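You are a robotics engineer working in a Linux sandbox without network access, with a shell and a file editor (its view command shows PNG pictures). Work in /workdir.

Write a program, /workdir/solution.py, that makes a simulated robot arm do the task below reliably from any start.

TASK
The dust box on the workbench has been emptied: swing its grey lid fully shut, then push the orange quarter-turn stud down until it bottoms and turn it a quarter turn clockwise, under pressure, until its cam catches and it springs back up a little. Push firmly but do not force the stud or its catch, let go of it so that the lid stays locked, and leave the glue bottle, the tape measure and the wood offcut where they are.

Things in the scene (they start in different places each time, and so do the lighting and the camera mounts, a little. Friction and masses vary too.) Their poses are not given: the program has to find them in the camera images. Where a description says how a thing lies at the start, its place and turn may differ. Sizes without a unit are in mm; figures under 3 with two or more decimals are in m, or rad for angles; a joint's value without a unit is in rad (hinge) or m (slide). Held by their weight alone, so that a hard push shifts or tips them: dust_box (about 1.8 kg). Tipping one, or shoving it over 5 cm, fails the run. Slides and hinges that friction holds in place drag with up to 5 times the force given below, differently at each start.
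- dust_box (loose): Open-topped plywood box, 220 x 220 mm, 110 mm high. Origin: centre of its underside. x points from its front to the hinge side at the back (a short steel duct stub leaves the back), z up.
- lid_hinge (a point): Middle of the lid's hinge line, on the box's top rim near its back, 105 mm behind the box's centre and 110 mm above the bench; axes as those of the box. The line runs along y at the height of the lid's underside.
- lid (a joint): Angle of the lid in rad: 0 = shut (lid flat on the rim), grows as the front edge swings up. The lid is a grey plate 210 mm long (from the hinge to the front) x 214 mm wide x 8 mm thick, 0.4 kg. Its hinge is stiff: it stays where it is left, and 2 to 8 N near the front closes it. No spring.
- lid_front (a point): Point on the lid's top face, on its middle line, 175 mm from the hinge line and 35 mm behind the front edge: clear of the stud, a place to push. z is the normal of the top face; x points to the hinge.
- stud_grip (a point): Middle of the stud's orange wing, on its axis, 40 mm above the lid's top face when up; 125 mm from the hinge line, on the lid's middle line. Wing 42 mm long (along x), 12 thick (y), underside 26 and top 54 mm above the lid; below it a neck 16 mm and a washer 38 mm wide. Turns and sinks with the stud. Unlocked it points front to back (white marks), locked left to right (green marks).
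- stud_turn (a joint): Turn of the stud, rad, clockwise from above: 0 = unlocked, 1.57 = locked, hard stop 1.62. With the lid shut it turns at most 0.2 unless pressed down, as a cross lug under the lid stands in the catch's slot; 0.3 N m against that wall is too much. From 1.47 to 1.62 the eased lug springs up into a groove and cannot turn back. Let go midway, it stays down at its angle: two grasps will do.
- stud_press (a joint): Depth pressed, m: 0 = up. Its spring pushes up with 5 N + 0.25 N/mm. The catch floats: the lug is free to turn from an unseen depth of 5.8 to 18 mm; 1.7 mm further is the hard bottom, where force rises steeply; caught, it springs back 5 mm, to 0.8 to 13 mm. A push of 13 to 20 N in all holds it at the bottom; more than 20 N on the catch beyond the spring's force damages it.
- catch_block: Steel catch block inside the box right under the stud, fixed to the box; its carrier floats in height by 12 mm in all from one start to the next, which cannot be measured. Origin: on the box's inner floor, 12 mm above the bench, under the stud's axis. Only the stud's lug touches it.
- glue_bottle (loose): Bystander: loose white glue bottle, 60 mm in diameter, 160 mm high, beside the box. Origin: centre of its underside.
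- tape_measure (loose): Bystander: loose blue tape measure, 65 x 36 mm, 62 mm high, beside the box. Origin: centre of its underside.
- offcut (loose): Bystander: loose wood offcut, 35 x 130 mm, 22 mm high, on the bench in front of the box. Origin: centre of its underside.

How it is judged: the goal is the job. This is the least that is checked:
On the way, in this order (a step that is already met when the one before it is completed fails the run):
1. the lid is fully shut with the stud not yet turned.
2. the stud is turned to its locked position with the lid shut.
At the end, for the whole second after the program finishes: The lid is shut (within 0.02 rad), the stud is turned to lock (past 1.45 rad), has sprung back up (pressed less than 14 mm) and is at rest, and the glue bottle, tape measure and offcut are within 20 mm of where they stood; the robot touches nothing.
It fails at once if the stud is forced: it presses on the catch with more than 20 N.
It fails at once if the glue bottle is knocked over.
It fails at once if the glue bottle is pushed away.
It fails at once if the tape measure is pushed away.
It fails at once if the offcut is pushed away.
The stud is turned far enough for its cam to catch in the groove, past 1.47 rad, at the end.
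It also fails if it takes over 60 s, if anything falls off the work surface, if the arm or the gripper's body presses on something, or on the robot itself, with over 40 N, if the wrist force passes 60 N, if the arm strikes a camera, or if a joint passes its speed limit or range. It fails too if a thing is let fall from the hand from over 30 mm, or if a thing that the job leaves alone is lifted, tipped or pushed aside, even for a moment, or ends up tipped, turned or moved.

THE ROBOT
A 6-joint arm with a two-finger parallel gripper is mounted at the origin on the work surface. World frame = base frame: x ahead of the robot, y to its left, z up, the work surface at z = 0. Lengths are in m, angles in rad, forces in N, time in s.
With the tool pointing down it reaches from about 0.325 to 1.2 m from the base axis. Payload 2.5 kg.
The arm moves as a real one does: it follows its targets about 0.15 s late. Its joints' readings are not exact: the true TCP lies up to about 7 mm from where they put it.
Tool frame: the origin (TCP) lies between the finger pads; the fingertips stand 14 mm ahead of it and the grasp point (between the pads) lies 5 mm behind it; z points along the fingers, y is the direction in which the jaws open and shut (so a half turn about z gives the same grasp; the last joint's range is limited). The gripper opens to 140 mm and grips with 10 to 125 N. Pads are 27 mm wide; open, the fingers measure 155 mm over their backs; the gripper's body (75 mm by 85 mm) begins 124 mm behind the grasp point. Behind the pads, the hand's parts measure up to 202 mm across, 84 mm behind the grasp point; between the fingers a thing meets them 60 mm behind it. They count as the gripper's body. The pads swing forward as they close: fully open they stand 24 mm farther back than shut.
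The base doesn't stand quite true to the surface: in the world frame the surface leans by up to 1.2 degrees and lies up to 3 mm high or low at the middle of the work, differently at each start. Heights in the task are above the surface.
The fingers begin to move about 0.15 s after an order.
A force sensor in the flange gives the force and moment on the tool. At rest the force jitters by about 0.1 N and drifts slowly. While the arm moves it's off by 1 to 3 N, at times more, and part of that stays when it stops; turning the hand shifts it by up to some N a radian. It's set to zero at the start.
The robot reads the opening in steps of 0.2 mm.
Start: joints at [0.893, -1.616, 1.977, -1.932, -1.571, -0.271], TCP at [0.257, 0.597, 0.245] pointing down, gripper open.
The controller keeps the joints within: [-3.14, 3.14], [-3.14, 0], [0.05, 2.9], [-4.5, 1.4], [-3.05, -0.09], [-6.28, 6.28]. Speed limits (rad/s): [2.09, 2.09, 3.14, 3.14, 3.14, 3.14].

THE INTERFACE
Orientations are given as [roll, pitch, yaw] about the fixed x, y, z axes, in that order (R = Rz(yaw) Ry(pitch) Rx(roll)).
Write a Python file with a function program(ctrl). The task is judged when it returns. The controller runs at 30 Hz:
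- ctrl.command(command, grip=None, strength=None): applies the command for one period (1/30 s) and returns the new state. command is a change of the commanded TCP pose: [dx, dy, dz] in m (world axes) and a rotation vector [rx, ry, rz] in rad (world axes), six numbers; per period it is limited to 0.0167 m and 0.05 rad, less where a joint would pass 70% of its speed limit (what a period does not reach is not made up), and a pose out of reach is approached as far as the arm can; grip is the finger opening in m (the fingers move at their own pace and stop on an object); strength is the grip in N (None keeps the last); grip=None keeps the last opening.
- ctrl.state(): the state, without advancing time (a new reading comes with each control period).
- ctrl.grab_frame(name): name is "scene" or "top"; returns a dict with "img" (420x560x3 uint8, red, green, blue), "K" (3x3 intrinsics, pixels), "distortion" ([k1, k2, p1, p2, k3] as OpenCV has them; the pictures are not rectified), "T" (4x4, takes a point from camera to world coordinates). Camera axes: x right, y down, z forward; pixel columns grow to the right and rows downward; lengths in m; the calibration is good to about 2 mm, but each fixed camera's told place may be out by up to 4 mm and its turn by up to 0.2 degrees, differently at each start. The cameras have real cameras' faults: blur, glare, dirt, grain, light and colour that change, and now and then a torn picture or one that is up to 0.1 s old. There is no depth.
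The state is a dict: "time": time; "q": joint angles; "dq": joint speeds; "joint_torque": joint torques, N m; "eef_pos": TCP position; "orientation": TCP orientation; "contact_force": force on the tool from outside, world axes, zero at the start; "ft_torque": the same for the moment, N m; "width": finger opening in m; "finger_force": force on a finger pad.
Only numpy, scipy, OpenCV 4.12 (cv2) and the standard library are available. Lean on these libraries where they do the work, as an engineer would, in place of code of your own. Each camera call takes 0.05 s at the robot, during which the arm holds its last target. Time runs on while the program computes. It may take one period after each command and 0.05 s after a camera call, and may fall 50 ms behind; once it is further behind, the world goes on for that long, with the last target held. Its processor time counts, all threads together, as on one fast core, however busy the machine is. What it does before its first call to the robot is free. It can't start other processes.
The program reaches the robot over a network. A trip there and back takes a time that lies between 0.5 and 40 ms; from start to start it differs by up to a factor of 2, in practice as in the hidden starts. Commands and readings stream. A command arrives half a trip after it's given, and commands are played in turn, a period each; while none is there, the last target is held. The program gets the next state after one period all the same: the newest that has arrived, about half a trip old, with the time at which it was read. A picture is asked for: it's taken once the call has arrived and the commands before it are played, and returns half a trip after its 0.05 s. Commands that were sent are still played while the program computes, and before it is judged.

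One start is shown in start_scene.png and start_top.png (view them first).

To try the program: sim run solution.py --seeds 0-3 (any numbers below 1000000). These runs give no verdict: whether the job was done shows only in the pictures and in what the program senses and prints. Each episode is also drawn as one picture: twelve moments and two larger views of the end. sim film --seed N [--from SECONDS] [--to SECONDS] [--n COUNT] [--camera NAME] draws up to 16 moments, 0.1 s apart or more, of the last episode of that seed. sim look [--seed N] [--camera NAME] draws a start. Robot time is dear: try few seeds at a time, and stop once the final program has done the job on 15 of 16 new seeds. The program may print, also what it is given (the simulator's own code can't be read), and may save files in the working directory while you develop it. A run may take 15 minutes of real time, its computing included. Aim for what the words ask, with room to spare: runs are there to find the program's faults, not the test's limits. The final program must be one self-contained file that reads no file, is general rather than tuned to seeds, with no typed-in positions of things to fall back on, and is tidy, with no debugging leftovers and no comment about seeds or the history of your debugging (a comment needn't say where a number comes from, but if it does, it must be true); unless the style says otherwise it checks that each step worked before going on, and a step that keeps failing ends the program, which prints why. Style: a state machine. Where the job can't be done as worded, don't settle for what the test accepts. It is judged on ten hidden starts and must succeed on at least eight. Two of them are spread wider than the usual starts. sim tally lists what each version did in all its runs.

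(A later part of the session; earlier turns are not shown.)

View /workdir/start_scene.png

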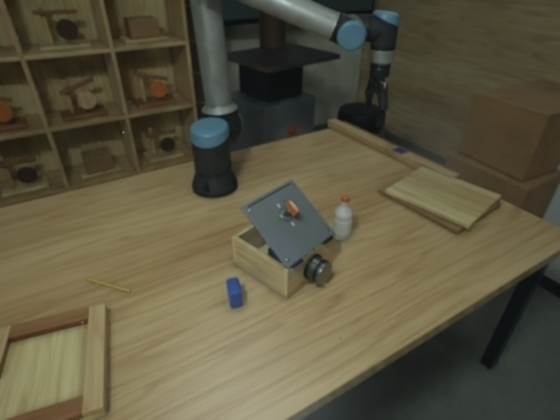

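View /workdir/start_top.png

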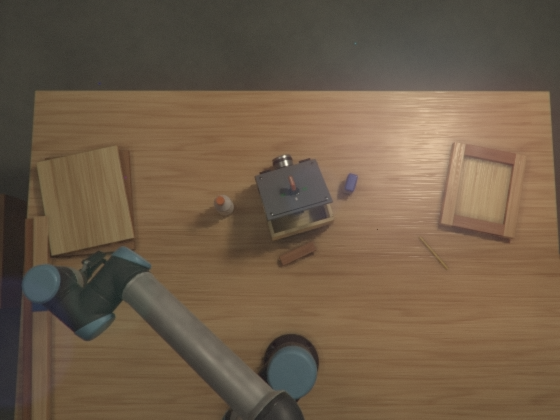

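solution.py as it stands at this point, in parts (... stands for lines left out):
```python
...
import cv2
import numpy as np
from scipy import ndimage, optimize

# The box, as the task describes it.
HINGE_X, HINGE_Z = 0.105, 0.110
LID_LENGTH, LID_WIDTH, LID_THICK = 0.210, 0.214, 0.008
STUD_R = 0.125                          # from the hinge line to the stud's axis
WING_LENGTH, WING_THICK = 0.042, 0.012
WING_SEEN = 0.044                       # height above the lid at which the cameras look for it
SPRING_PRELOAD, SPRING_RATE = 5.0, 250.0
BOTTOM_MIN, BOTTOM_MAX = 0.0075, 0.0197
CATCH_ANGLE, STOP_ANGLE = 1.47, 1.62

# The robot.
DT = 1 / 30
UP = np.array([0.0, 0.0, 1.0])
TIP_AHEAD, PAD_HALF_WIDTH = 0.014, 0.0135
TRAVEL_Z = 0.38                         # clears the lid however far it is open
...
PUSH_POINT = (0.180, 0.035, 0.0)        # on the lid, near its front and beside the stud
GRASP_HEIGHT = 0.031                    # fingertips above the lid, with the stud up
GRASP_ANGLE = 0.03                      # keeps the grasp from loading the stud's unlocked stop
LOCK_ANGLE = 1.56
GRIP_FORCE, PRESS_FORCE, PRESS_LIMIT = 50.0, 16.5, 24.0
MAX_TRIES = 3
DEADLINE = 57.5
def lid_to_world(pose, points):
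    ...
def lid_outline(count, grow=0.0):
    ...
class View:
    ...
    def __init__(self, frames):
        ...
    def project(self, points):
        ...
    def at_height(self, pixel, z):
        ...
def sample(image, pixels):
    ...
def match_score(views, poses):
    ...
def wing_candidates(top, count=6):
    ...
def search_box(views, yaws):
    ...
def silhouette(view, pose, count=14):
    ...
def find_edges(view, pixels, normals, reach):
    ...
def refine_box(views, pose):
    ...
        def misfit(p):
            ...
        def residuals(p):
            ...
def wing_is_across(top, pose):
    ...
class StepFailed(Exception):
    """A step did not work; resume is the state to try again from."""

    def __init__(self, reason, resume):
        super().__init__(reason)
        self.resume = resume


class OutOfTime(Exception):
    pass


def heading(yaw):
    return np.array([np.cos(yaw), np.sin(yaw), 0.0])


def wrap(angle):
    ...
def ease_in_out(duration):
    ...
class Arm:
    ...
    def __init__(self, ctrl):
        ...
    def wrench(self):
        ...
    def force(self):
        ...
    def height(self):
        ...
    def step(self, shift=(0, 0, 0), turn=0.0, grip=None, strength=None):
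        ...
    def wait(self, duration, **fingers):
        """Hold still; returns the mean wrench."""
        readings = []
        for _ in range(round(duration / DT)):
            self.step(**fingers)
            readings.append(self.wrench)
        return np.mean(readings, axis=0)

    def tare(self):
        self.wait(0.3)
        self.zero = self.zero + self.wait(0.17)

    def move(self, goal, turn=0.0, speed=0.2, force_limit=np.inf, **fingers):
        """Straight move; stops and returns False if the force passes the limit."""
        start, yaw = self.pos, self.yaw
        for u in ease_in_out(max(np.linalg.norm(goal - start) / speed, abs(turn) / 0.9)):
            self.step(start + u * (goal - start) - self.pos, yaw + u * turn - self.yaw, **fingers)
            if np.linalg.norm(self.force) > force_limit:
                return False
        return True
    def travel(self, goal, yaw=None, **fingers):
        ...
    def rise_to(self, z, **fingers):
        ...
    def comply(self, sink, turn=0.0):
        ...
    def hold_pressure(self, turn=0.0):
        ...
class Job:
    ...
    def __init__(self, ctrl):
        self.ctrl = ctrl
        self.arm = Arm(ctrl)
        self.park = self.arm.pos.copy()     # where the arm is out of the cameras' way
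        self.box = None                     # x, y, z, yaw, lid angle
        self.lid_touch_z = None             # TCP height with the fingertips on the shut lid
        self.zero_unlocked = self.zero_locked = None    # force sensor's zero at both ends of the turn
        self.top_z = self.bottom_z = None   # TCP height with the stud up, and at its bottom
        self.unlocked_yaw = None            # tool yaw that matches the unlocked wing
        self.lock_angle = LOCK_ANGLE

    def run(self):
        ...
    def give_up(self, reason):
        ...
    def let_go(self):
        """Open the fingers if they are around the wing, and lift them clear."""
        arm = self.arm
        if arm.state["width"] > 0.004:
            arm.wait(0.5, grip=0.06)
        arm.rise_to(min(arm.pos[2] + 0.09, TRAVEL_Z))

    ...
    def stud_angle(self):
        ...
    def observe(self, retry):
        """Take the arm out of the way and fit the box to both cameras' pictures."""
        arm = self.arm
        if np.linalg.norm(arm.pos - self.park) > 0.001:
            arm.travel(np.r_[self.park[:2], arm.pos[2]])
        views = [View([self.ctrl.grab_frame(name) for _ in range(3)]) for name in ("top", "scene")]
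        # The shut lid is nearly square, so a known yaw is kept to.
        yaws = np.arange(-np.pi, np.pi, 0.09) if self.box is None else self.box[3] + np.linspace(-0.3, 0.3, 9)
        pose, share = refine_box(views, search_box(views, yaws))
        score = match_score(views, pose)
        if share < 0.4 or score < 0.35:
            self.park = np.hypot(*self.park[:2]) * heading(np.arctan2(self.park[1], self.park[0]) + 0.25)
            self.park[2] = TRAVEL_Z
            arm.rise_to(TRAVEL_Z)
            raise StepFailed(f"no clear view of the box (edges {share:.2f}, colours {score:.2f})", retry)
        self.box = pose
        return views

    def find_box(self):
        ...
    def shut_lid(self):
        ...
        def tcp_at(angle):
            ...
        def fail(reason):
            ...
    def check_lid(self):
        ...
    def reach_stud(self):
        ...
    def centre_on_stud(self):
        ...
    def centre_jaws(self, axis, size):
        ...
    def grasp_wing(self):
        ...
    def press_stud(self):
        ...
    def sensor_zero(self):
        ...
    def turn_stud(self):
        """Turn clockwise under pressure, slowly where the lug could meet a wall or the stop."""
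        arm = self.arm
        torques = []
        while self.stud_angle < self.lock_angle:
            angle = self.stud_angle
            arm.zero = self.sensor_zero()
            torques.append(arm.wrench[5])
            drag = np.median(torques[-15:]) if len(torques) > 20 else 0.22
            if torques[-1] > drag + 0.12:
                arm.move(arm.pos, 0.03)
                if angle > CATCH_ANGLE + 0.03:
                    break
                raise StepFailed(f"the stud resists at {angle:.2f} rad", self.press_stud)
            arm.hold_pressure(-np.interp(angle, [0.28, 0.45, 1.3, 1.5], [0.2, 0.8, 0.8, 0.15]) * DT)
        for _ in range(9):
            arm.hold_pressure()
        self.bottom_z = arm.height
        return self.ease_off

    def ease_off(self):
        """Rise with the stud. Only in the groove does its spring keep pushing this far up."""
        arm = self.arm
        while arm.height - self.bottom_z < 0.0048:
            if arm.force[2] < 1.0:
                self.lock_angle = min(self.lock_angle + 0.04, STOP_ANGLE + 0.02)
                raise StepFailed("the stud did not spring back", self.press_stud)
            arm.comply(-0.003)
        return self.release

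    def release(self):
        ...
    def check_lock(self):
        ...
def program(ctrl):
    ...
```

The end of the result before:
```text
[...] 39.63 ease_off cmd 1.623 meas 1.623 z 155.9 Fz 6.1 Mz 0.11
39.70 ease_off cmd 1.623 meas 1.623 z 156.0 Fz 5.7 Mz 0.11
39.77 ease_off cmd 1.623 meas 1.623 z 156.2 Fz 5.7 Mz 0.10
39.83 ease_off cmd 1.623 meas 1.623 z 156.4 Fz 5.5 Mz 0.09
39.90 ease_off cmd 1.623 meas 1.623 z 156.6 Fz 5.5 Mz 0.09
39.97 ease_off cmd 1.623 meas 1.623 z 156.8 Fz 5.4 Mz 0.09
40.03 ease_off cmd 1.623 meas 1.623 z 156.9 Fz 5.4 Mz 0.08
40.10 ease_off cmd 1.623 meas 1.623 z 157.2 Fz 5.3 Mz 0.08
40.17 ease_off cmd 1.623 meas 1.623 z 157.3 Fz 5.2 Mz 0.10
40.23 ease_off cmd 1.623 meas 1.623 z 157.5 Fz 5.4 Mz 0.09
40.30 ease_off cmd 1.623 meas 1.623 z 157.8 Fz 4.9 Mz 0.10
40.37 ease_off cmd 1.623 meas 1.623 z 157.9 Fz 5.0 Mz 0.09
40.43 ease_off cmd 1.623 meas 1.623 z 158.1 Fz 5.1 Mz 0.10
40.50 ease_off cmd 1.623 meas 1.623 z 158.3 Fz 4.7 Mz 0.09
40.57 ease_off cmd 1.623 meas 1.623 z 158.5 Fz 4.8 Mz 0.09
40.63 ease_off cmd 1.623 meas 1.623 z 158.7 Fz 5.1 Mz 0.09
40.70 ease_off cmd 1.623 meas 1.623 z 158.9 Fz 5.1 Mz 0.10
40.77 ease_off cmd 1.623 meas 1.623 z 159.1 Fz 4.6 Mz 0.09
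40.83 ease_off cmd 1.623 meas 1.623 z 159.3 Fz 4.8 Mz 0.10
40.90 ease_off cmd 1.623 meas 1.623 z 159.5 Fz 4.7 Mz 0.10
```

```bash
cd /workdir; python3 - <<'E'
s=open('solution.py').read()
def rep(a,b):
    global s
    assert s.count(a)==1,a
    s=s.replace(a,b)
rep("self.lock_angle = min(self.lock_angle + 0.04, STOP_ANGLE + 0.02)","self.lock_angle += STOP_ANGLE - CATCH_ANGLE")
rep("""        arm = self.arm
        torques = []
""","""        arm, torques = self.arm, self.turn_torques
""")
rep("""        self.lock_angle = LOCK_ANGLE
""","""        self.lock_angle = LOCK_ANGLE
        self.turn_torques = []
""")
rep("""                if angle > CATCH_ANGLE + 0.03:
                    break
""","""                if angle > LOCK_ANGLE - 0.02:       # the hard stop: the turn is complete
                    break
""")
rep("""    def tare(self):
        self.wait(0.3)
        self.zero = self.zero + self.wait(0.17)
""",'''    def tare(self):
        """Settle in free air, then zero the force and take the pose reached as the commanded one."""
        self.wait(0.3)
        self.zero = self.zero + self.wait(0.17)
        self.pos = np.array(self.state["eef_pos"], float)
        self.yaw += wrap(self.state["orientation"][2] - self.yaw)
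''')
rep("self.park = self.arm.pos.copy()     # where","self.park = self.arm.pos[:2].copy()     # where")
rep("""        if np.linalg.norm(arm.pos - self.park) > 0.001:
            arm.travel(np.r_[self.park[:2], arm.pos[2]])
""","""        if np.linalg.norm(arm.pos[:2] - self.park) > 0.001:
            arm.travel(np.r_[self.park, arm.pos[2]])
""")
rep("""            self.park = np.hypot(*self.park[:2]) * heading(np.arctan2(self.park[1], self.park[0]) + 0.25)
            self.park[2] = TRAVEL_Z
""","""            further_aside = np.arctan2(self.park[1], self.park[0]) + 0.25
            self.park = np.linalg.norm(self.park) * heading(further_aside)[:2]
""")
a=s.index("        self.park = self.arm.pos[:2]"); b=s.index("        self.lock_angle = LOCK_ANGLE")
s=s[:a]+'''        self.park = self.arm.pos[:2].copy()             # where the arm is out of the cameras' way
        self.box = None                                 # x, y, z, yaw, lid angle
        self.lid_touch_z = None                         # TCP height with the fingertips on the shut lid
        self.zero_unlocked = self.zero_locked = None    # force sensor's zero at both ends of the turn
        self.top_z = self.bottom_z = None               # TCP height with the stud up, and at its bottom
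        self.unlocked_yaw = None                        # tool yaw that matches the unlocked wing
'''+s[b:]
rep('''class OutOfTime(Exception):
    pass''','''class OutOfTime(Exception):
    """Only enough time is left to let go.''' + '"""')
rep("STUD_R = 0.125                          #","STUD_R = 0.125                          #")
rep("BOTTOM_MIN, BOTTOM_MAX = 0.0075, 0.0197","BOTTOM_MIN, BOTTOM_MAX = 0.0075, 0.0197     # depths at which the stud may bottom")
open('solution.py','w').write(s)
E
cat solution.py; sim run solution.py --seeds 2000-2003
```

```text
"""Shut the dust box's lid and lock it with its quarter-turn stud.

The cameras find the box, the fingers find the stud's axis by touch, and the stud is pressed
and turned under force control. Job is the state machine. Units are m, rad, N and s.
"""
import cv2
import numpy as np
from scipy import ndimage, optimize

# The box, as the task describes it.
HINGE_X, HINGE_Z = 0.105, 0.110
LID_LENGTH, LID_WIDTH, LID_THICK = 0.210, 0.214, 0.008
STUD_R = 0.125                          # from the hinge line to the stud's axis
WING_LENGTH, WING_THICK = 0.042, 0.012
WING_SEEN = 0.044                       # height above the lid at which the cameras look for it
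SPRING_PRELOAD, SPRING_RATE = 5.0, 250.0
BOTTOM_MIN, BOTTOM_MAX = 0.0075, 0.0197     # depths at which the stud may bottom
CATCH_ANGLE, STOP_ANGLE = 1.47, 1.62

# The robot.
DT = 1 / 30
UP = np.array([0.0, 0.0, 1.0])
TIP_AHEAD, PAD_HALF_WIDTH = 0.014, 0.0135
TRAVEL_Z = 0.38                         # clears the lid however far it is open

# How the job is done.
PUSH_POINT = (0.180, 0.035, 0.0)        # on the lid, near its front and beside the stud
GRASP_HEIGHT = 0.031                    # fingertips above the lid, with the stud up
GRASP_ANGLE = 0.03                      # keeps the grasp from loading the stud's unlocked stop
LOCK_ANGLE = 1.56
GRIP_FORCE, PRESS_FORCE, PRESS_LIMIT = 50.0, 16.5, 24.0
MAX_TRIES = 3
DEADLINE = 57.5


# ---------------------------------------------------------------- vision

def lid_to_world(pose, points):
    """World positions of lid points (from the hinge, sideways, above the top face).

    pose is (x, y, z, yaw, lid angle) of the box, or an array of such rows.
    """
    x, y, z, yaw, angle = np.moveaxis(np.asarray(pose, float)[..., None], -2, 0)
    r, side, up = np.atleast_2d(points).T
    up = up + LID_THICK
    back = HINGE_X - r * np.cos(angle) + up * np.sin(angle)
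    return np.stack([x + back * np.cos(yaw) - side * np.sin(yaw),
                     y + back * np.sin(yaw) + side * np.cos(yaw),
                     z + HINGE_Z + r * np.sin(angle) + up * np.cos(angle)], -1)


def lid_outline(count, grow=0.0):
    """Points along the four edges of the lid's top face, shape (4, count, 3)."""
    r0, r1, half = -grow, LID_LENGTH + grow, LID_WIDTH / 2 + grow
    corners = np.array([[r0, -half, 0], [r1, -half, 0], [r1, half, 0], [r0, half, 0]])
    t = np.linspace(0.08, 0.92, count)[:, None]
    return np.array([a + t * (b - a) for a, b in zip(corners, np.roll(corners, -1, 0))])


class View:
    """One camera's picture (the median of a few frames) with its calibration."""

    def __init__(self, frames):
        self.K = np.array(frames[0]["K"], float)
        self.T = np.array(frames[0]["T"], float)
        image = np.median([f["img"] for f in frames], axis=0).astype(np.float32)
        self.image = cv2.undistort(image, self.K, np.array(frames[0]["distortion"], float))
        red, green, blue = np.log(cv2.GaussianBlur(self.image, (0, 0), 0.7) + 4).transpose(2, 0, 1)
        # Colours are taken relative to the bench, which fills the middle of the picture.
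        h, w = red.shape
        middle = np.s_[h // 3:3 * h // 4, w // 5:4 * w // 5]
        cool, warm = blue - red, red - green
        self.grey = np.clip((cool - np.median(cool[middle])) / 0.45, 0, 1)
        self.orange = np.clip((warm - np.median(warm[middle])) / 0.3, -1, 1.5)

    def project(self, points):
        p = (points - self.T[:3, 3]) @ self.T[:3, :3] @ self.K.T
        return p[..., :2] / p[..., 2:]

    def at_height(self, pixel, z):
        ray = self.T[:3, :3] @ np.linalg.solve(self.K, [pixel[0], pixel[1], 1.0])
        return self.T[:3, 3] + np.multiply.outer((z - self.T[2, 3]) / ray[2], ray)


def sample(image, pixels):
    return ndimage.map_coordinates(image, [pixels[..., 1], pixels[..., 0]], order=1, mode="nearest")


def match_score(views, poses):
    """How well poses explain the pictures: grey lid, wood around it, orange wing (1 at best)."""
    inner = np.vstack([lid_outline(5, -0.012).reshape(-1, 3), lid_outline(2, -0.045).reshape(-1, 3)])
    outer = lid_outline(5, 0.016).reshape(-1, 3)
    wing = np.array([[STUD_R, 0, WING_SEEN]])
    inner, outer, wing = (lid_to_world(poses, p) for p in (inner, outer, wing))
    score = 0.0
    for v in views:
        contrast = sample(v.grey, v.project(inner)).mean(-1) - sample(v.grey, v.project(outer)).mean(-1)
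        near_orange = cv2.GaussianBlur(cv2.dilate(v.orange, np.ones((5, 5))), (0, 0), 1.5)
        score = score + 0.8 * contrast + 0.2 * np.minimum(sample(near_orange, v.project(wing))[..., 0], 1)
    return score / len(views)


def wing_candidates(top, count=6):
    """Pixels of the top view that look most like a small orange thing on a grey ground."""
    spot = cv2.GaussianBlur(top.orange, (0, 0), 1.5) - cv2.GaussianBlur(top.orange, (0, 0), 7)
    spot *= cv2.GaussianBlur(top.grey, (0, 0), 9)
    rows, cols = np.nonzero(spot == cv2.dilate(spot, np.ones((15, 15))))
    best = np.argsort(-spot[rows, cols])[:count]
    return np.column_stack([cols[best], rows[best]])


def search_box(views, yaws):
    """Coarse box pose: put the wing on each orange spot at each yaw and lid angle, then nudge the best."""
    yaw, angle = np.meshgrid(yaws, np.arange(0, 1.5, 0.07))
    poses = np.zeros((yaw.size, 5))
    poses[:, 3], poses[:, 4] = yaw.ravel(), angle.ravel()
    wing = lid_to_world(poses, [STUD_R, 0, WING_SEEN])[:, 0]
    trials = []
    for pixel in wing_candidates(views[0]):
        poses[:, :2] = (views[0].at_height(pixel, wing[:, 2]) - wing)[:, :2]
        trials.append(poses.copy())
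    trials = np.vstack(trials)
    nudges = np.zeros((49, 1, 5))
    nudges[:, 0, :2] = 0.006 * np.mgrid[-3:4, -3:4].reshape(2, -1).T
    trials = (trials[np.argsort(-match_score(views, trials))[:100]] + nudges).reshape(-1, 5)
    return trials[np.argmax(match_score(views, trials))]


def silhouette(view, pose, count=14):
    """Lid points on its outline as this camera sees it, and their outward normals in the picture."""
    centre = view.project(lid_to_world(pose, [LID_LENGTH / 2, 0, 0]))[0]
    points, normals = [], []
    for edge in lid_outline(count):
        under = edge - [0, 0, LID_THICK]
        a, b = (view.project(lid_to_world(pose, e)) for e in (edge, under))
        along = (a[-1] - a[0]) / np.linalg.norm(a[-1] - a[0])
        normal = np.array([-along[1], along[0]])
        normal *= np.sign(normal @ (a[0] - centre))
        points.append(under if (b - a).mean(0) @ normal > 0 else edge)
        normals.append(np.tile(normal, (count, 1)))
    return np.vstack(points), np.vstack(normals)


def find_edges(view, pixels, normals, reach):
    """Where grey gives way to wood along each normal: the pixels, and which of them are clear."""
    steps = np.arange(-reach, reach + 0.01, 0.25)
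    line = pixels[:, None] + steps[:, None] * normals[:, None]
    ahead, behind = line + normals[:, None], line - normals[:, None]
    drop = sample(view.grey, line - 2 * normals[:, None]) - sample(view.grey, line + 2 * normals[:, None])
    change = np.linalg.norm([sample(view.image[..., c], ahead) - sample(view.image[..., c], behind)
                             for c in range(3)], axis=0)
    best = np.argmax(change * np.clip(drop, 0, 0.4), axis=1)
    rows = np.arange(len(pixels))
    clear = (drop[rows, best] > 0.25) & (best > 0) & (best < len(steps) - 1)
    return line[rows, best], clear


def refine_box(views, pose):
    """Fit the lid's outline to the edges in all views. Returns the pose and the share that fits.

    Each picture may also shift a little (its camera's mounting) and its outline swell (blur).
    """
    params = np.r_[pose, np.zeros(3 * len(views))]
    for reach in (7, 5, 3, 2.5):
        found = []
        for view, slack in zip(views, params[5:].reshape(-1, 3)):
            points, normals = silhouette(view, params[:5])
            pixels = view.project(lid_to_world(params[:5], points)) + slack[:2]
            edges, clear = find_edges(view, pixels, normals, reach)
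            found.append((points[clear], normals[clear], edges[clear]))

        def misfit(p):
            return np.concatenate([
                np.sum((view.project(lid_to_world(p[:5], points)) + slack[:2] - edges) * normals, 1) + slack[2]
                for view, slack, (points, normals, edges) in zip(views, p[5:].reshape(-1, 3), found)])

        def residuals(p):
            m = misfit(p)
            return np.r_[0.7 * m / (1 + (m / 0.6) ** 2) ** 0.25, p[2] / 0.003, p[5:] / 1.2]

        params = optimize.least_squares(residuals, params, x_scale="jac", max_nfev=12).x
    return params[:5], np.sum(np.abs(misfit(params)) < 1.0) / (len(views) * len(clear))


def wing_is_across(top, pose):
    """Whether the orange wing lies left to right rather than front to back."""
    reach = np.array([-0.016, -0.012, 0.012, 0.016])[:, None]
    centre = np.array([STUD_R, 0, WING_SEEN])
    nudges = np.mgrid[-3:4, -3:4].reshape(2, -1).T[:, None]
    along, across = (
        sample(top.orange, top.project(lid_to_world(pose, centre + reach * axis)) + nudges).mean(1).max()
        for axis in np.eye(3)[:2])
    return across > along


# ---------------------------------------------------------------- arm

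class StepFailed(Exception):
    """A step did not work; resume is the state to try again from."""

    def __init__(self, reason, resume):
        super().__init__(reason)
        self.resume = resume


class OutOfTime(Exception):
    """Only enough time is left to let go."""


def heading(yaw):
    return np.array([np.cos(yaw), np.sin(yaw), 0.0])


def wrap(angle):
    return (angle + np.pi) % (2 * np.pi) - np.pi


def ease_in_out(duration):
    """Progress from 0 to 1, one value per control period."""
    count = int(max(duration, 0.3) / DT) + 1
    return (1 - np.cos(np.pi * np.arange(1, count + 1) / count)) / 2


class Arm:
    """The arm with its tool pointing down; pos and yaw are the commanded pose."""

    def __init__(self, ctrl):
        self.ctrl = ctrl
        self.state = ctrl.state()
        self.pos = np.array(self.state["eef_pos"], float)
        self.yaw = float(self.state["orientation"][2])
        self.zero = np.zeros(6)
        self.deadline = DEADLINE

    @property
    def wrench(self):
        return np.r_[self.state["contact_force"], self.state["ft_torque"]] - self.zero

    @property
    def force(self):
        return self.wrench[:3]

    @property
    def height(self):
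        return self.state["eef_pos"][2]

    def step(self, shift=(0, 0, 0), turn=0.0, grip=None, strength=None):
        self.state = self.ctrl.command(np.r_[shift, 0, 0, turn], grip=grip, strength=strength)
        self.pos = self.pos + shift
        self.yaw += turn
        if self.state["time"] > self.deadline:
            raise OutOfTime

    def wait(self, duration, **fingers):
        """Hold still; returns the mean wrench."""
        readings = []
        for _ in range(round(duration / DT)):
            self.step(**fingers)
            readings.append(self.wrench)
        return np.mean(readings, axis=0)

    def tare(self):
        """Settle in free air, then zero the force and take the pose reached as the commanded one."""
        self.wait(0.3)
        self.zero = self.zero + self.wait(0.17)
        self.pos = np.array(self.state["eef_pos"], float)
        self.yaw += wrap(self.state["orientation"][2] - self.yaw)

    def move(self, goal, turn=0.0, speed=0.2, force_limit=np.inf, **fingers):
        """Straight move; stops and returns False if the force passes the limit."""
        start, yaw = self.pos, self.yaw
        for u in ease_in_out(max(np.linalg.norm(goal - start) / speed, abs(turn) / 0.9)):
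            self.step(start + u * (goal - start) - self.pos, yaw + u * turn - self.yaw, **fingers)
            if np.linalg.norm(self.force) > force_limit:
                return False
        return True

    def travel(self, goal, yaw=None, **fingers):
        """Long move in free air, on an arc around the base so that it stays within reach."""
        start, end = (np.array([np.hypot(p[0], p[1]), np.arctan2(p[1], p[0]), p[2]]) for p in (self.pos, goal))
        start_yaw, turn = self.yaw, 0.0 if yaw is None else wrap(yaw - self.yaw)
        change = end - start
        length = np.linalg.norm(change * [1, max(start[0], end[0]), 1])
        for u in ease_in_out(max(length / 0.3, abs(turn) / 0.9, abs(turn - change[1]) / 1.3)):
            radius, bearing, z = start + u * change
            self.step(radius * heading(bearing) + z * UP - self.pos, start_yaw + u * turn - self.yaw, **fingers)

    def rise_to(self, z, **fingers):
        if z > self.pos[2] + 0.001:
            self.move(np.r_[self.pos[:2], z], speed=0.25, **fingers)

    def comply(self, sink, turn=0.0):
        """One period of sinking at a given speed while giving way to sideways force."""
        sideways = np.clip(0.0006 * self.force[:2], -0.004, 0.004)
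        self.step(np.r_[sideways, -sink] * DT, turn)

    def hold_pressure(self, turn=0.0):
        """One period of regulating the downward push to PRESS_FORCE."""
        self.comply(0.00012 * (PRESS_FORCE - self.force[2]), turn)


# ---------------------------------------------------------------- state machine

class Job:
    """Each state is a method that checks its own result and returns the next state."""

    def __init__(self, ctrl):
        self.ctrl = ctrl
        self.arm = Arm(ctrl)
        self.park = self.arm.pos[:2].copy()             # where the arm is out of the cameras' way
        self.box = None                                 # x, y, z, yaw, lid angle
        self.lid_touch_z = None                         # TCP height with the fingertips on the shut lid
        self.zero_unlocked = self.zero_locked = None    # force sensor's zero at both ends of the turn
        self.top_z = self.bottom_z = None               # TCP height with the stud up, and at its bottom
        self.unlocked_yaw = None                        # tool yaw that matches the unlocked wing
        self.lock_angle = LOCK_ANGLE
        self.turn_torques = []

    def run(self):
        state, failures = self.find_box, {}
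        try:
            while state is not None:
                try:
                    state = state()
                except StepFailed as failure:
                    name = state.__name__
                    failures[name] = failures.get(name, 0) + 1
                    if failures[name] >= MAX_TRIES:
                        return self.give_up(f"{name} failed {MAX_TRIES} times: {failure}")
                    print(f"{name}: {failure}; trying again")
                    state = failure.resume
        except OutOfTime:
            return self.give_up(f"out of time in {state.__name__}")
        print("Done: the lid is shut and locked.")

    def give_up(self, reason):
        print(f"Stopped: {reason}")
        self.arm.deadline = np.inf
        self.let_go()

    def let_go(self):
        """Open the fingers if they are around the wing, and lift them clear."""
        arm = self.arm
        if arm.state["width"] > 0.004:
            arm.wait(0.5, grip=0.06)
        arm.rise_to(min(arm.pos[2] + 0.09, TRAVEL_Z))

    @property
    def stud_angle(self):
        return self.unlocked_yaw - self.arm.yaw

    def observe(self, retry):
        """Take the arm out of the way and fit the box to both cameras' pictures."""
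        arm = self.arm
        if np.linalg.norm(arm.pos[:2] - self.park) > 0.001:
            arm.travel(np.r_[self.park, arm.pos[2]])
        views = [View([self.ctrl.grab_frame(name) for _ in range(3)]) for name in ("top", "scene")]
        # The shut lid is nearly square, so a known yaw is kept to.
        yaws = np.arange(-np.pi, np.pi, 0.09) if self.box is None else self.box[3] + np.linspace(-0.3, 0.3, 9)
        pose, share = refine_box(views, search_box(views, yaws))
        score = match_score(views, pose)
        if share < 0.4 or score < 0.35:
            further_aside = np.arctan2(self.park[1], self.park[0]) + 0.25
            self.park = np.linalg.norm(self.park) * heading(further_aside)[:2]
            arm.rise_to(TRAVEL_Z)
            raise StepFailed(f"no clear view of the box (edges {share:.2f}, colours {score:.2f})", retry)
        self.box = pose
        return views

    def find_box(self):
        self.observe(self.find_box)
        return self.shut_lid

    def shut_lid(self):
        """Push the lid along its arc with shut fingers until it seats on the rim."""
        arm, yaw = self.arm, self.box[3]

        def tcp_at(angle):
            contact = lid_to_world(np.r_[self.box[:4], angle], PUSH_POINT)[0]
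            return contact + PAD_HALF_WIDTH * heading(yaw) + TIP_AHEAD * UP

        def fail(reason):
            arm.rise_to(TRAVEL_Z)
            return StepFailed(reason, self.find_box)

        angle = max(self.box[4], 0.0) + 0.18
        arm.rise_to(TRAVEL_Z, grip=0.0, strength=GRIP_FORCE)
        arm.travel(np.r_[tcp_at(angle)[:2], TRAVEL_Z], yaw, grip=0.0)
        arm.move(tcp_at(angle))
        arm.tare()
        pushes = [0.0]
        while True:
            gap = angle * PUSH_POINT[0]
            if gap < 0.025 and arm.force[2] > max(9.0, np.median(pushes[-15:]) + 4.0):
                break
            if np.linalg.norm(arm.force) > 25.0:
                raise fail("the lid is blocked")
            if gap < -0.025:
                raise fail("the lid was not felt to seat")
            pushes.append(arm.force[2])
            angle -= np.interp(gap, [0.012, 0.042], [0.005, 0.05]) * DT / PUSH_POINT[0]
            arm.step(tcp_at(angle) - arm.pos)
        self.lid_touch_z = arm.height
        arm.step((arm.height - 0.0003 - arm.pos[2]) * UP)   # take back what the arm still lags
        arm.wait(0.3)
        arm.rise_to(arm.pos[2] + 0.11)
        return self.check_lid

    def check_lid(self):
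        self.observe(self.check_lid)
        if self.box[4] > 0.1:
            raise StepFailed(f"the lid is still {self.box[4]:.2f} rad open", self.shut_lid)
        return self.reach_stud

    def reach_stud(self):
        """Lower the open fingers over the two ends of the wing."""
        arm = self.arm
        goal = lid_to_world(self.box, [STUD_R, 0, 0])[0]
        goal[2] = self.lid_touch_z + GRASP_HEIGHT
        arm.travel(goal + 0.06 * UP, self.box[3] - np.pi / 2, grip=WING_LENGTH + 0.036, strength=10.0)
        self.unlocked_yaw = arm.yaw + np.pi / 2
        arm.move(goal + 0.035 * UP)
        arm.tare()
        if not arm.move(goal, speed=0.04, force_limit=6.0) or arm.wait(0.2)[2] > 3.5:
            self.let_go()
            raise StepFailed("a finger landed on the stud", self.check_lid)
        return self.centre_on_stud

    def centre_on_stud(self):
        """Find the stud's axis by touch: first along the wing, then across it."""
        arm, yaw = self.arm, self.box[3]
        self.zero_locked = self.centre_jaws(heading(yaw), WING_LENGTH)
        arm.move(arm.pos, self.stud_angle - GRASP_ANGLE, grip=WING_LENGTH + 0.02)
        arm.wait(0.2, grip=WING_THICK + 0.032)
        self.zero_unlocked = self.centre_jaws(heading(yaw + np.pi / 2), WING_THICK)
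        return self.grasp_wing

    def centre_jaws(self, axis, size):
        """Close slowly until one pad touches, then move over by the play that is left.

        Returns the force sensor's zero at this turn of the hand.
        """
        arm = self.arm
        arm.tare()
        opening = arm.state["width"]
        while arm.state["finger_force"] < 0.3 and abs(arm.force @ axis) < 1.2:
            if arm.state["width"] < size - 0.004:
                self.let_go()
                raise StepFailed("the wing is not between the fingers", self.check_lid)
            opening -= 0.014 * DT
            arm.step(grip=opening)
        touch = arm.state["width"]
        side = np.sign(arm.wait(0.2, grip=touch + 0.002)[:3] @ axis)
        arm.move(arm.pos + side * max(touch - size, 0.0) / 2 * axis, speed=0.03)
        return arm.zero

    def grasp_wing(self):
        arm = self.arm
        arm.wait(0.15)
        self.top_z = arm.height
        arm.wait(0.4, grip=0.0, strength=GRIP_FORCE)
        for _ in range(10):
            arm.comply(0.0)
        if abs(arm.state["width"] - WING_THICK) > 0.006 or arm.state["finger_force"] < GRIP_FORCE / 2:
            self.let_go()
            raise StepFailed("the wing is not held", self.check_lid)
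        return self.press_stud

    def press_stud(self):
        """Sink against the spring until the force rises steeply, then settle at PRESS_FORCE."""
        arm = self.arm
        bottomed, steady = False, 0
        while steady < 8:
            depth, push = self.top_z - arm.height, arm.force[2]
            if depth > BOTTOM_MAX + 0.004 or push > PRESS_LIMIT:
                self.let_go()
                raise StepFailed(f"no proper bottom ({push:.0f} N at {depth * 1000:.0f} mm)", self.check_lid)
            bottomed = bottomed or push > SPRING_PRELOAD + SPRING_RATE * depth + 2.5
            if bottomed:
                arm.hold_pressure()
            elif self.top_z - arm.pos[2] < BOTTOM_MIN - 0.0025:
                arm.comply(0.007)
            else:
                # The speed is such that the arm's lag just carries the push up to PRESS_FORCE.
                arm.comply(0.00027 * (PRESS_FORCE - push))
            steady = steady + 1 if abs(push - PRESS_FORCE) < 1.5 else 0
        self.bottom_z = arm.height
        if self.top_z - self.bottom_z < BOTTOM_MIN - 0.0025:
            self.let_go()
            raise StepFailed("the stud jams short of its bottom", self.check_lid)
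        return self.turn_stud

    def sensor_zero(self):
        """The force sensor's zero partway through the turn; its sideways bias turns with the hand."""
        turned, span = self.stud_angle - GRASP_ANGLE, np.pi / 2 - GRASP_ANGLE
        change = self.zero_locked - self.zero_unlocked
        offset = change * turned / span
        sideways = complex(*change[:2]) * (np.exp(-1j * turned) - 1) / (np.exp(-1j * span) - 1)
        offset[:2] = sideways.real, sideways.imag
        return self.zero_unlocked + offset

    def turn_stud(self):
        """Turn clockwise under pressure, slowly where the lug could meet a wall or the stop."""
        arm, torques = self.arm, self.turn_torques
        while self.stud_angle < self.lock_angle:
            angle = self.stud_angle
            arm.zero = self.sensor_zero()
            torques.append(arm.wrench[5])
            drag = np.median(torques[-15:]) if len(torques) > 20 else 0.22
            if torques[-1] > drag + 0.12:
                arm.move(arm.pos, 0.03)
                if angle > LOCK_ANGLE - 0.02:       # the hard stop: the turn is complete
                    break
                raise StepFailed(f"the stud resists at {angle:.2f} rad", self.press_stud)
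            arm.hold_pressure(-np.interp(angle, [0.28, 0.45, 1.3, 1.5], [0.2, 0.8, 0.8, 0.15]) * DT)
        for _ in range(9):
            arm.hold_pressure()
        self.bottom_z = arm.height
        return self.ease_off

    def ease_off(self):
        """Rise with the stud. Only in the groove does its spring keep pushing this far up."""
        arm = self.arm
        while arm.height - self.bottom_z < 0.0048:
            if arm.force[2] < 1.0:
                self.lock_angle += STOP_ANGLE - CATCH_ANGLE
                raise StepFailed("the stud did not spring back", self.press_stud)
            arm.comply(-0.003)
        return self.release

    def release(self):
        self.let_go()
        if self.arm.state["finger_force"] > 0.5:
            raise StepFailed("the fingers still touch something", self.release)
        return self.check_lock

    def check_lock(self):
        top, _ = self.observe(self.check_lock)
        if self.box[4] > 0.1 or not wing_is_across(top, self.box):
            raise StepFailed("the lid does not look shut and locked", self.check_lock)
        return None


def program(ctrl):
    Job(ctrl).run()
seed 2000: ran (44.73 s, 0.28 s of it while the program computed)
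  peaks (forces smoothed over 0.04 s; joint_speed as a share of its limit): {'wrist_N': 16.92, 'joint_speed': 0.44}
  printed:
    Done: the lid is shut and locked.
seed 2001: ran (46.57 s, 0.27 s of it while the program computed)
  peaks (forces smoothed over 0.04 s; joint_speed as a share of its limit): {'wrist_N': 18.91, 'joint_speed': 0.44}
  printed:
    Done: the lid is shut and locked.
seed 2002: ran (40.5 s, 0.26 s of it while the program computed)
  peaks (forces smoothed over 0.04 s; joint_speed as a share of its limit): {'wrist_N': 20.11, 'joint_speed': 0.44}
  printed:
    Done: the lid is shut and locked.
seed 2003: ran (47.56 s, 0.25 s of it while the program computed)
  peaks (forces smoothed over 0.04 s; joint_speed as a share of its limit): {'wrist_N': 18.5, 'joint_speed': 0.44}
  printed:
    Done: the lid is shut and locked.
seed 2000 drawn, picture: /workdir/pics/film_67_2000.png
seed 2001 drawn, picture: /workdir/pics/film_67_2001.png
seed 2002 drawn, picture: /workdir/pics/film_67_2002.png
seed 2003 drawn, picture: /workdir/pics/film_67_2003.png
4 run
```

```bash
cd /workdir; sim run solution.py --seeds 2004-2009 | grep -v drawn; sim run solution.py --seeds 2010-2015 | grep -v drawn; sim tally
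python3 - <<'E'
import glob,cv2,numpy as np
T=[]
for s in range(2000,2016):
    im=cv2.imread(sorted(glob.glob(f'pics/film_*_{s}.png'))[-1])
    a=cv2.resize(im[40:190,75:255],(264,220),interpolation=cv2.INTER_CUBIC); b=cv2.resize(im[755:1055,750:1110],(264,220),interpolation=cv2.INTER_AREA); c=im[790:1010,150:450]
    t=np.hstack([a,b,c]); cv2.putText(t,str(s),(4,16),0,.55,(0,255,255),2); T.append(t)
cv2.imwrite('pics/final.png',np.vstack([np.hstack(T[2*r:2*r+2]) for r in range(8)]))
E
```

View /workdir/pics/final.png

```text
seed 2004: ran (45.52 s, 0.33 s of it while the program computed)
  peaks (forces smoothed over 0.04 s; joint_speed as a share of its limit): {'wrist_N': 20.53, 'joint_speed': 0.44}
  printed:
    Done: the lid is shut and locked.
seed 2005: ran (43.4 s, 0.2 s of it while the program computed)
  peaks (forces smoothed over 0.04 s; joint_speed as a share of its limit): {'wrist_N': 19.11, 'joint_speed': 0.44}
  printed:
    Done: the lid is shut and locked.
seed 2006: ran (41.84 s, 0.25 s of it while the program computed)
  peaks (forces smoothed over 0.04 s; joint_speed as a share of its limit): {'wrist_N': 20.56, 'joint_speed': 0.44}
  printed:
    Done: the lid is shut and locked.
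seed 2007: ran (44.48 s, 0.33 s of it while the program computed)
  peaks (forces smoothed over 0.04 s; joint_speed as a share of its limit): {'wrist_N': 20.02, 'joint_speed': 0.44}
  printed:
    Done: the lid is shut and locked.
seed 2008: ran (43.38 s, 0.23 s of it while the program computed)
  peaks (forces smoothed over 0.04 s; joint_speed as a share of its limit): {'wrist_N': 17.15, 'joint_speed': 0.44}
  printed:
    Done: the lid is shut and locked.
seed 2009: ran (42.93 s, 0.32 s of it while the program computed)
  peaks (forces smoothed over 0.04 s; joint_speed as a share of its limit): {'wrist_N': 20.41, 'joint_speed': 0.44}
  printed:
    Done: the lid is shut and locked.
6 run
seed 2010: ran (43.3 s, 0.23 s of it while the program computed)
  peaks (forces smoothed over 0.04 s; joint_speed as a share of its limit): {'wrist_N': 20.11, 'joint_speed': 0.44}
  printed:
    Done: the lid is shut and locked.
seed 2011: ran (45.64 s, 0.37 s of it while the program computed)
  peaks (forces smoothed over 0.04 s; joint_speed as a share of its limit): {'wrist_N': 16.66, 'joint_speed': 0.44}
  printed:
    Done: the lid is shut and locked.
seed 2012: ran (45.07 s, 0.39 s of it while the program computed)
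  peaks (forces smoothed over 0.04 s; joint_speed as a share of its limit): {'wrist_N': 20.03, 'joint_speed': 0.44}
  printed:
    Done: the lid is shut and locked.
seed 2013: ran (48.03 s, 0.33 s of it while the program computed)
  peaks (forces smoothed over 0.04 s; joint_speed as a share of its limit): {'wrist_N': 18.25, 'joint_speed': 0.44}
  printed:
    Done: the lid is shut and locked.
seed 2014: ran (44.96 s, 0.25 s of it while the program computed)
  peaks (forces smoothed over 0.04 s; joint_speed as a share of its limit): {'wrist_N': 17.41, 'joint_speed': 0.44}
  printed:
    Done: the lid is shut and locked.
seed 2015: ran (46.83 s, 0.38 s of it while the program computed)
  peaks (forces smoothed over 0.04 s; joint_speed as a share of its limit): {'wrist_N': 17.4, 'joint_speed': 0.44}
  printed:
    Done: the lid is shut and locked.
6 run
version 1, dev/grab.py: 2 runs, on seeds 0-1; peak wrist force 0 N, highest fall 0 mm, largest shift of a thing to be left alone 0 mm
version 2, dev/grab.py: 46 runs, on seeds 2-15,100-131; peak wrist force 0 N, highest fall 0 mm, largest shift of a thing to be left alone 0 mm
version 3, dev/exp1.py: 1 runs, on seeds 5; peak wrist force 25 N, highest fall 0 mm, largest shift of a thing to be left alone 0 mm
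version 4, dev/logrun.py: 3 runs, on seeds 0-2; peak wrist force 20 N, highest fall 0 mm, largest shift of a thing to be left alone 0 mm
version 5, dev/logrun.py: 8 runs, on seeds 112-119; peak wrist force 19 N, highest fall 0 mm, largest shift of a thing to be left alone 0 mm
version 6, dev/under.py: 1 runs, on seeds 116; peak wrist force 19 N, highest fall 0 mm, largest shift of a thing to be left alone 0 mm
version 7, dev/over.py: 1 runs, on seeds 117; peak wrist force 17 N, highest fall 0 mm, largest shift of a thing to be left alone 0 mm
version 8, dev/under.py: 1 runs, on seeds 116; peak wrist force 19 N, highest fall 0 mm, largest shift of a thing to be left alone 0 mm
version 9, solution.py as it stands: 16 runs, on seeds 2000-2015; peak wrist force 21 N, highest fall 0 mm, largest shift of a thing to be left alone 0 mm
```

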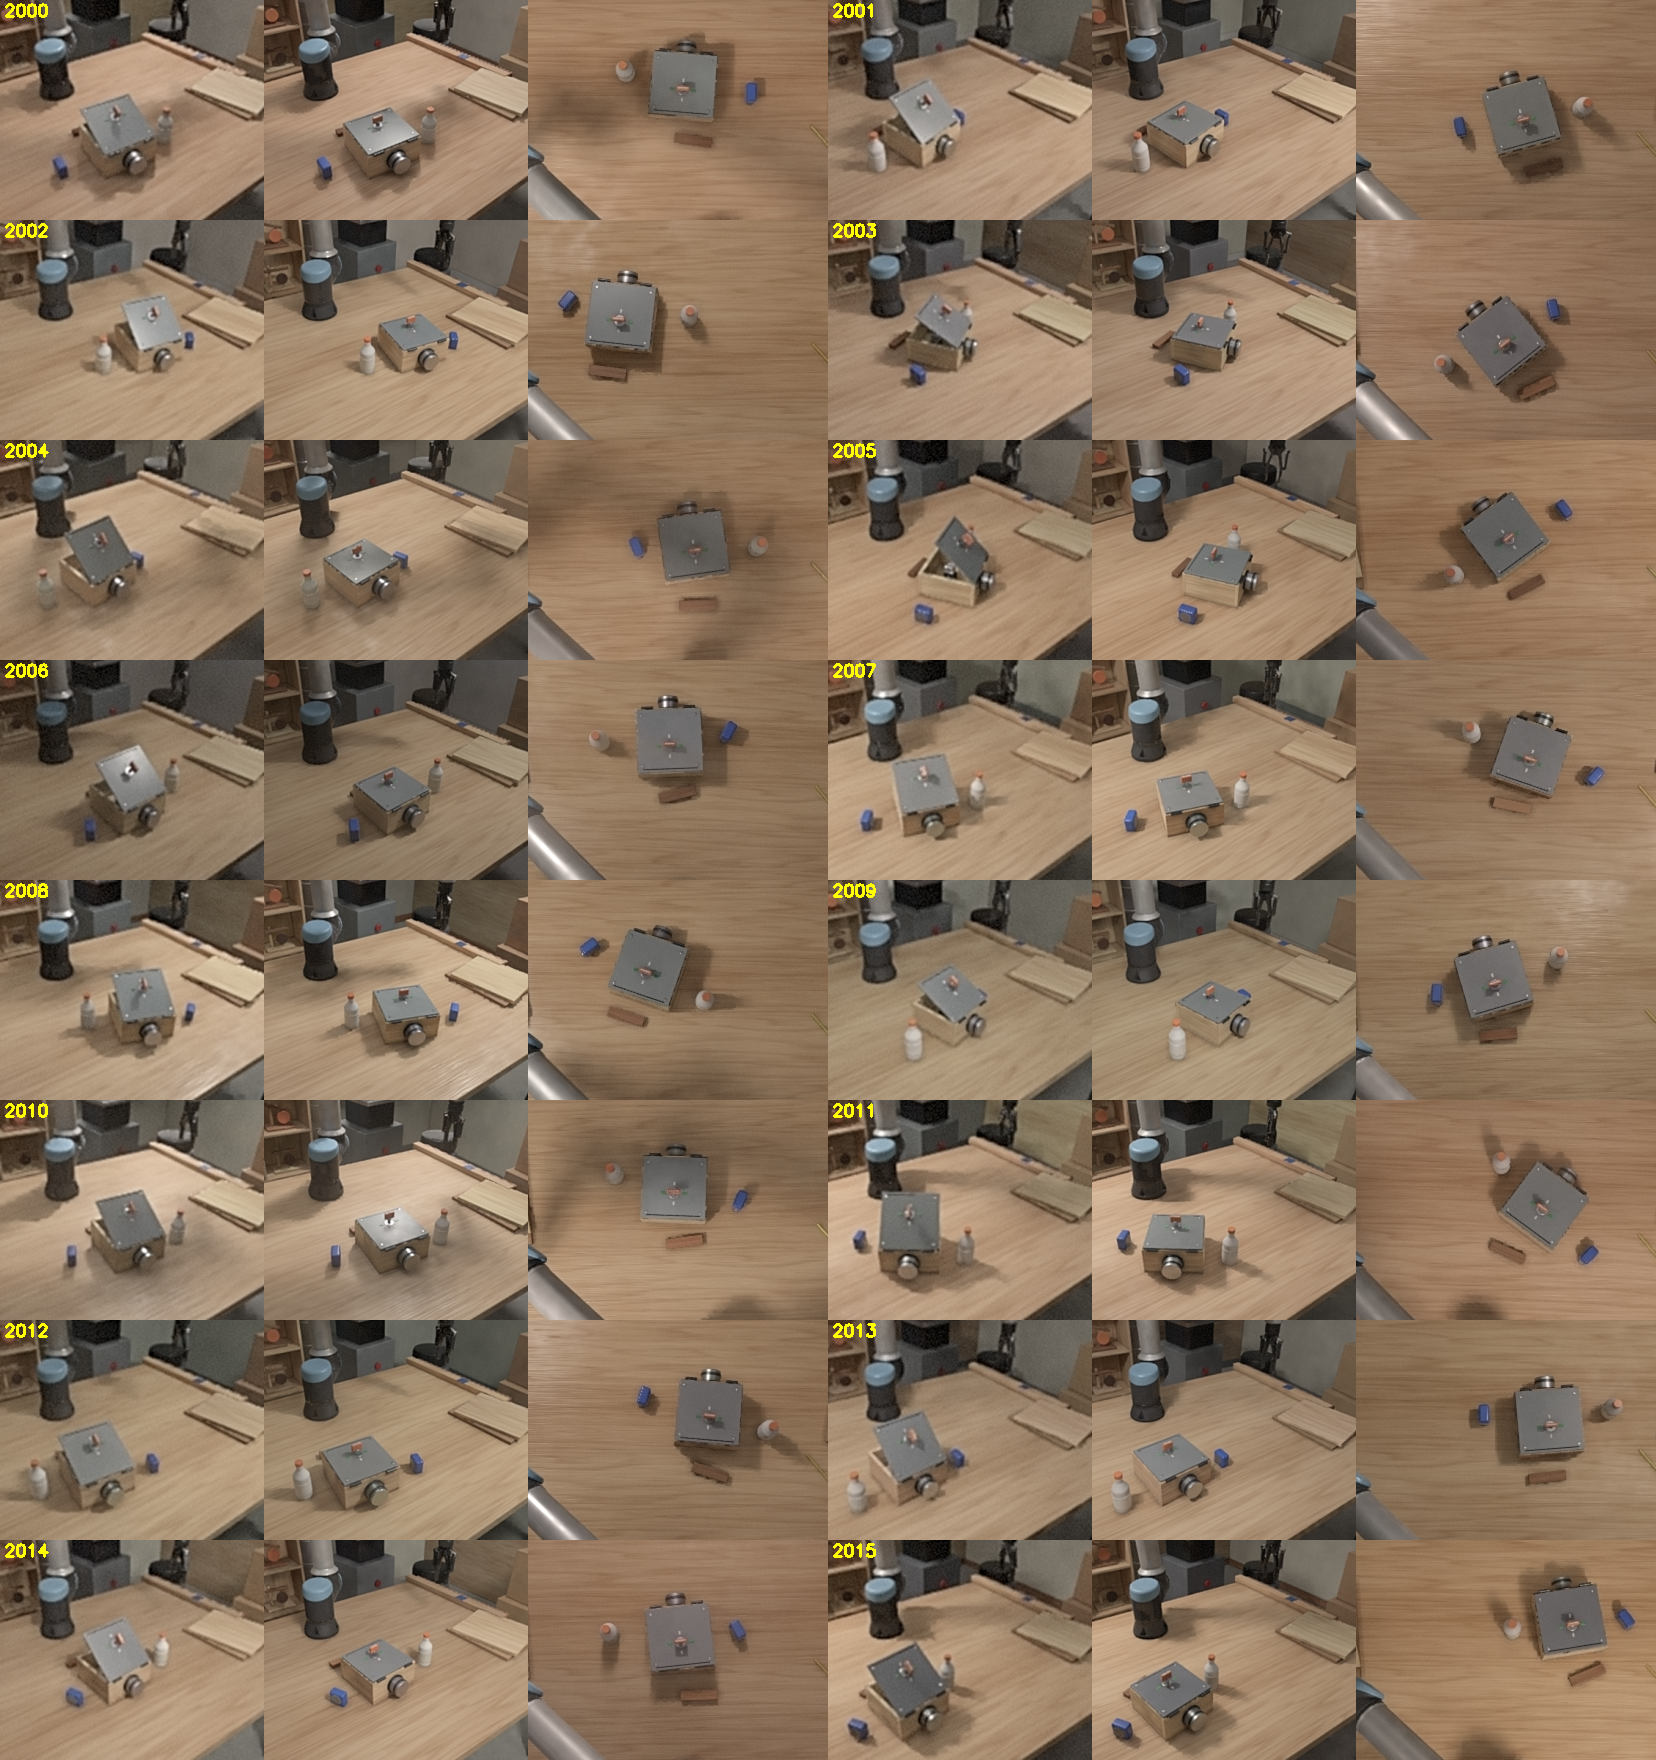

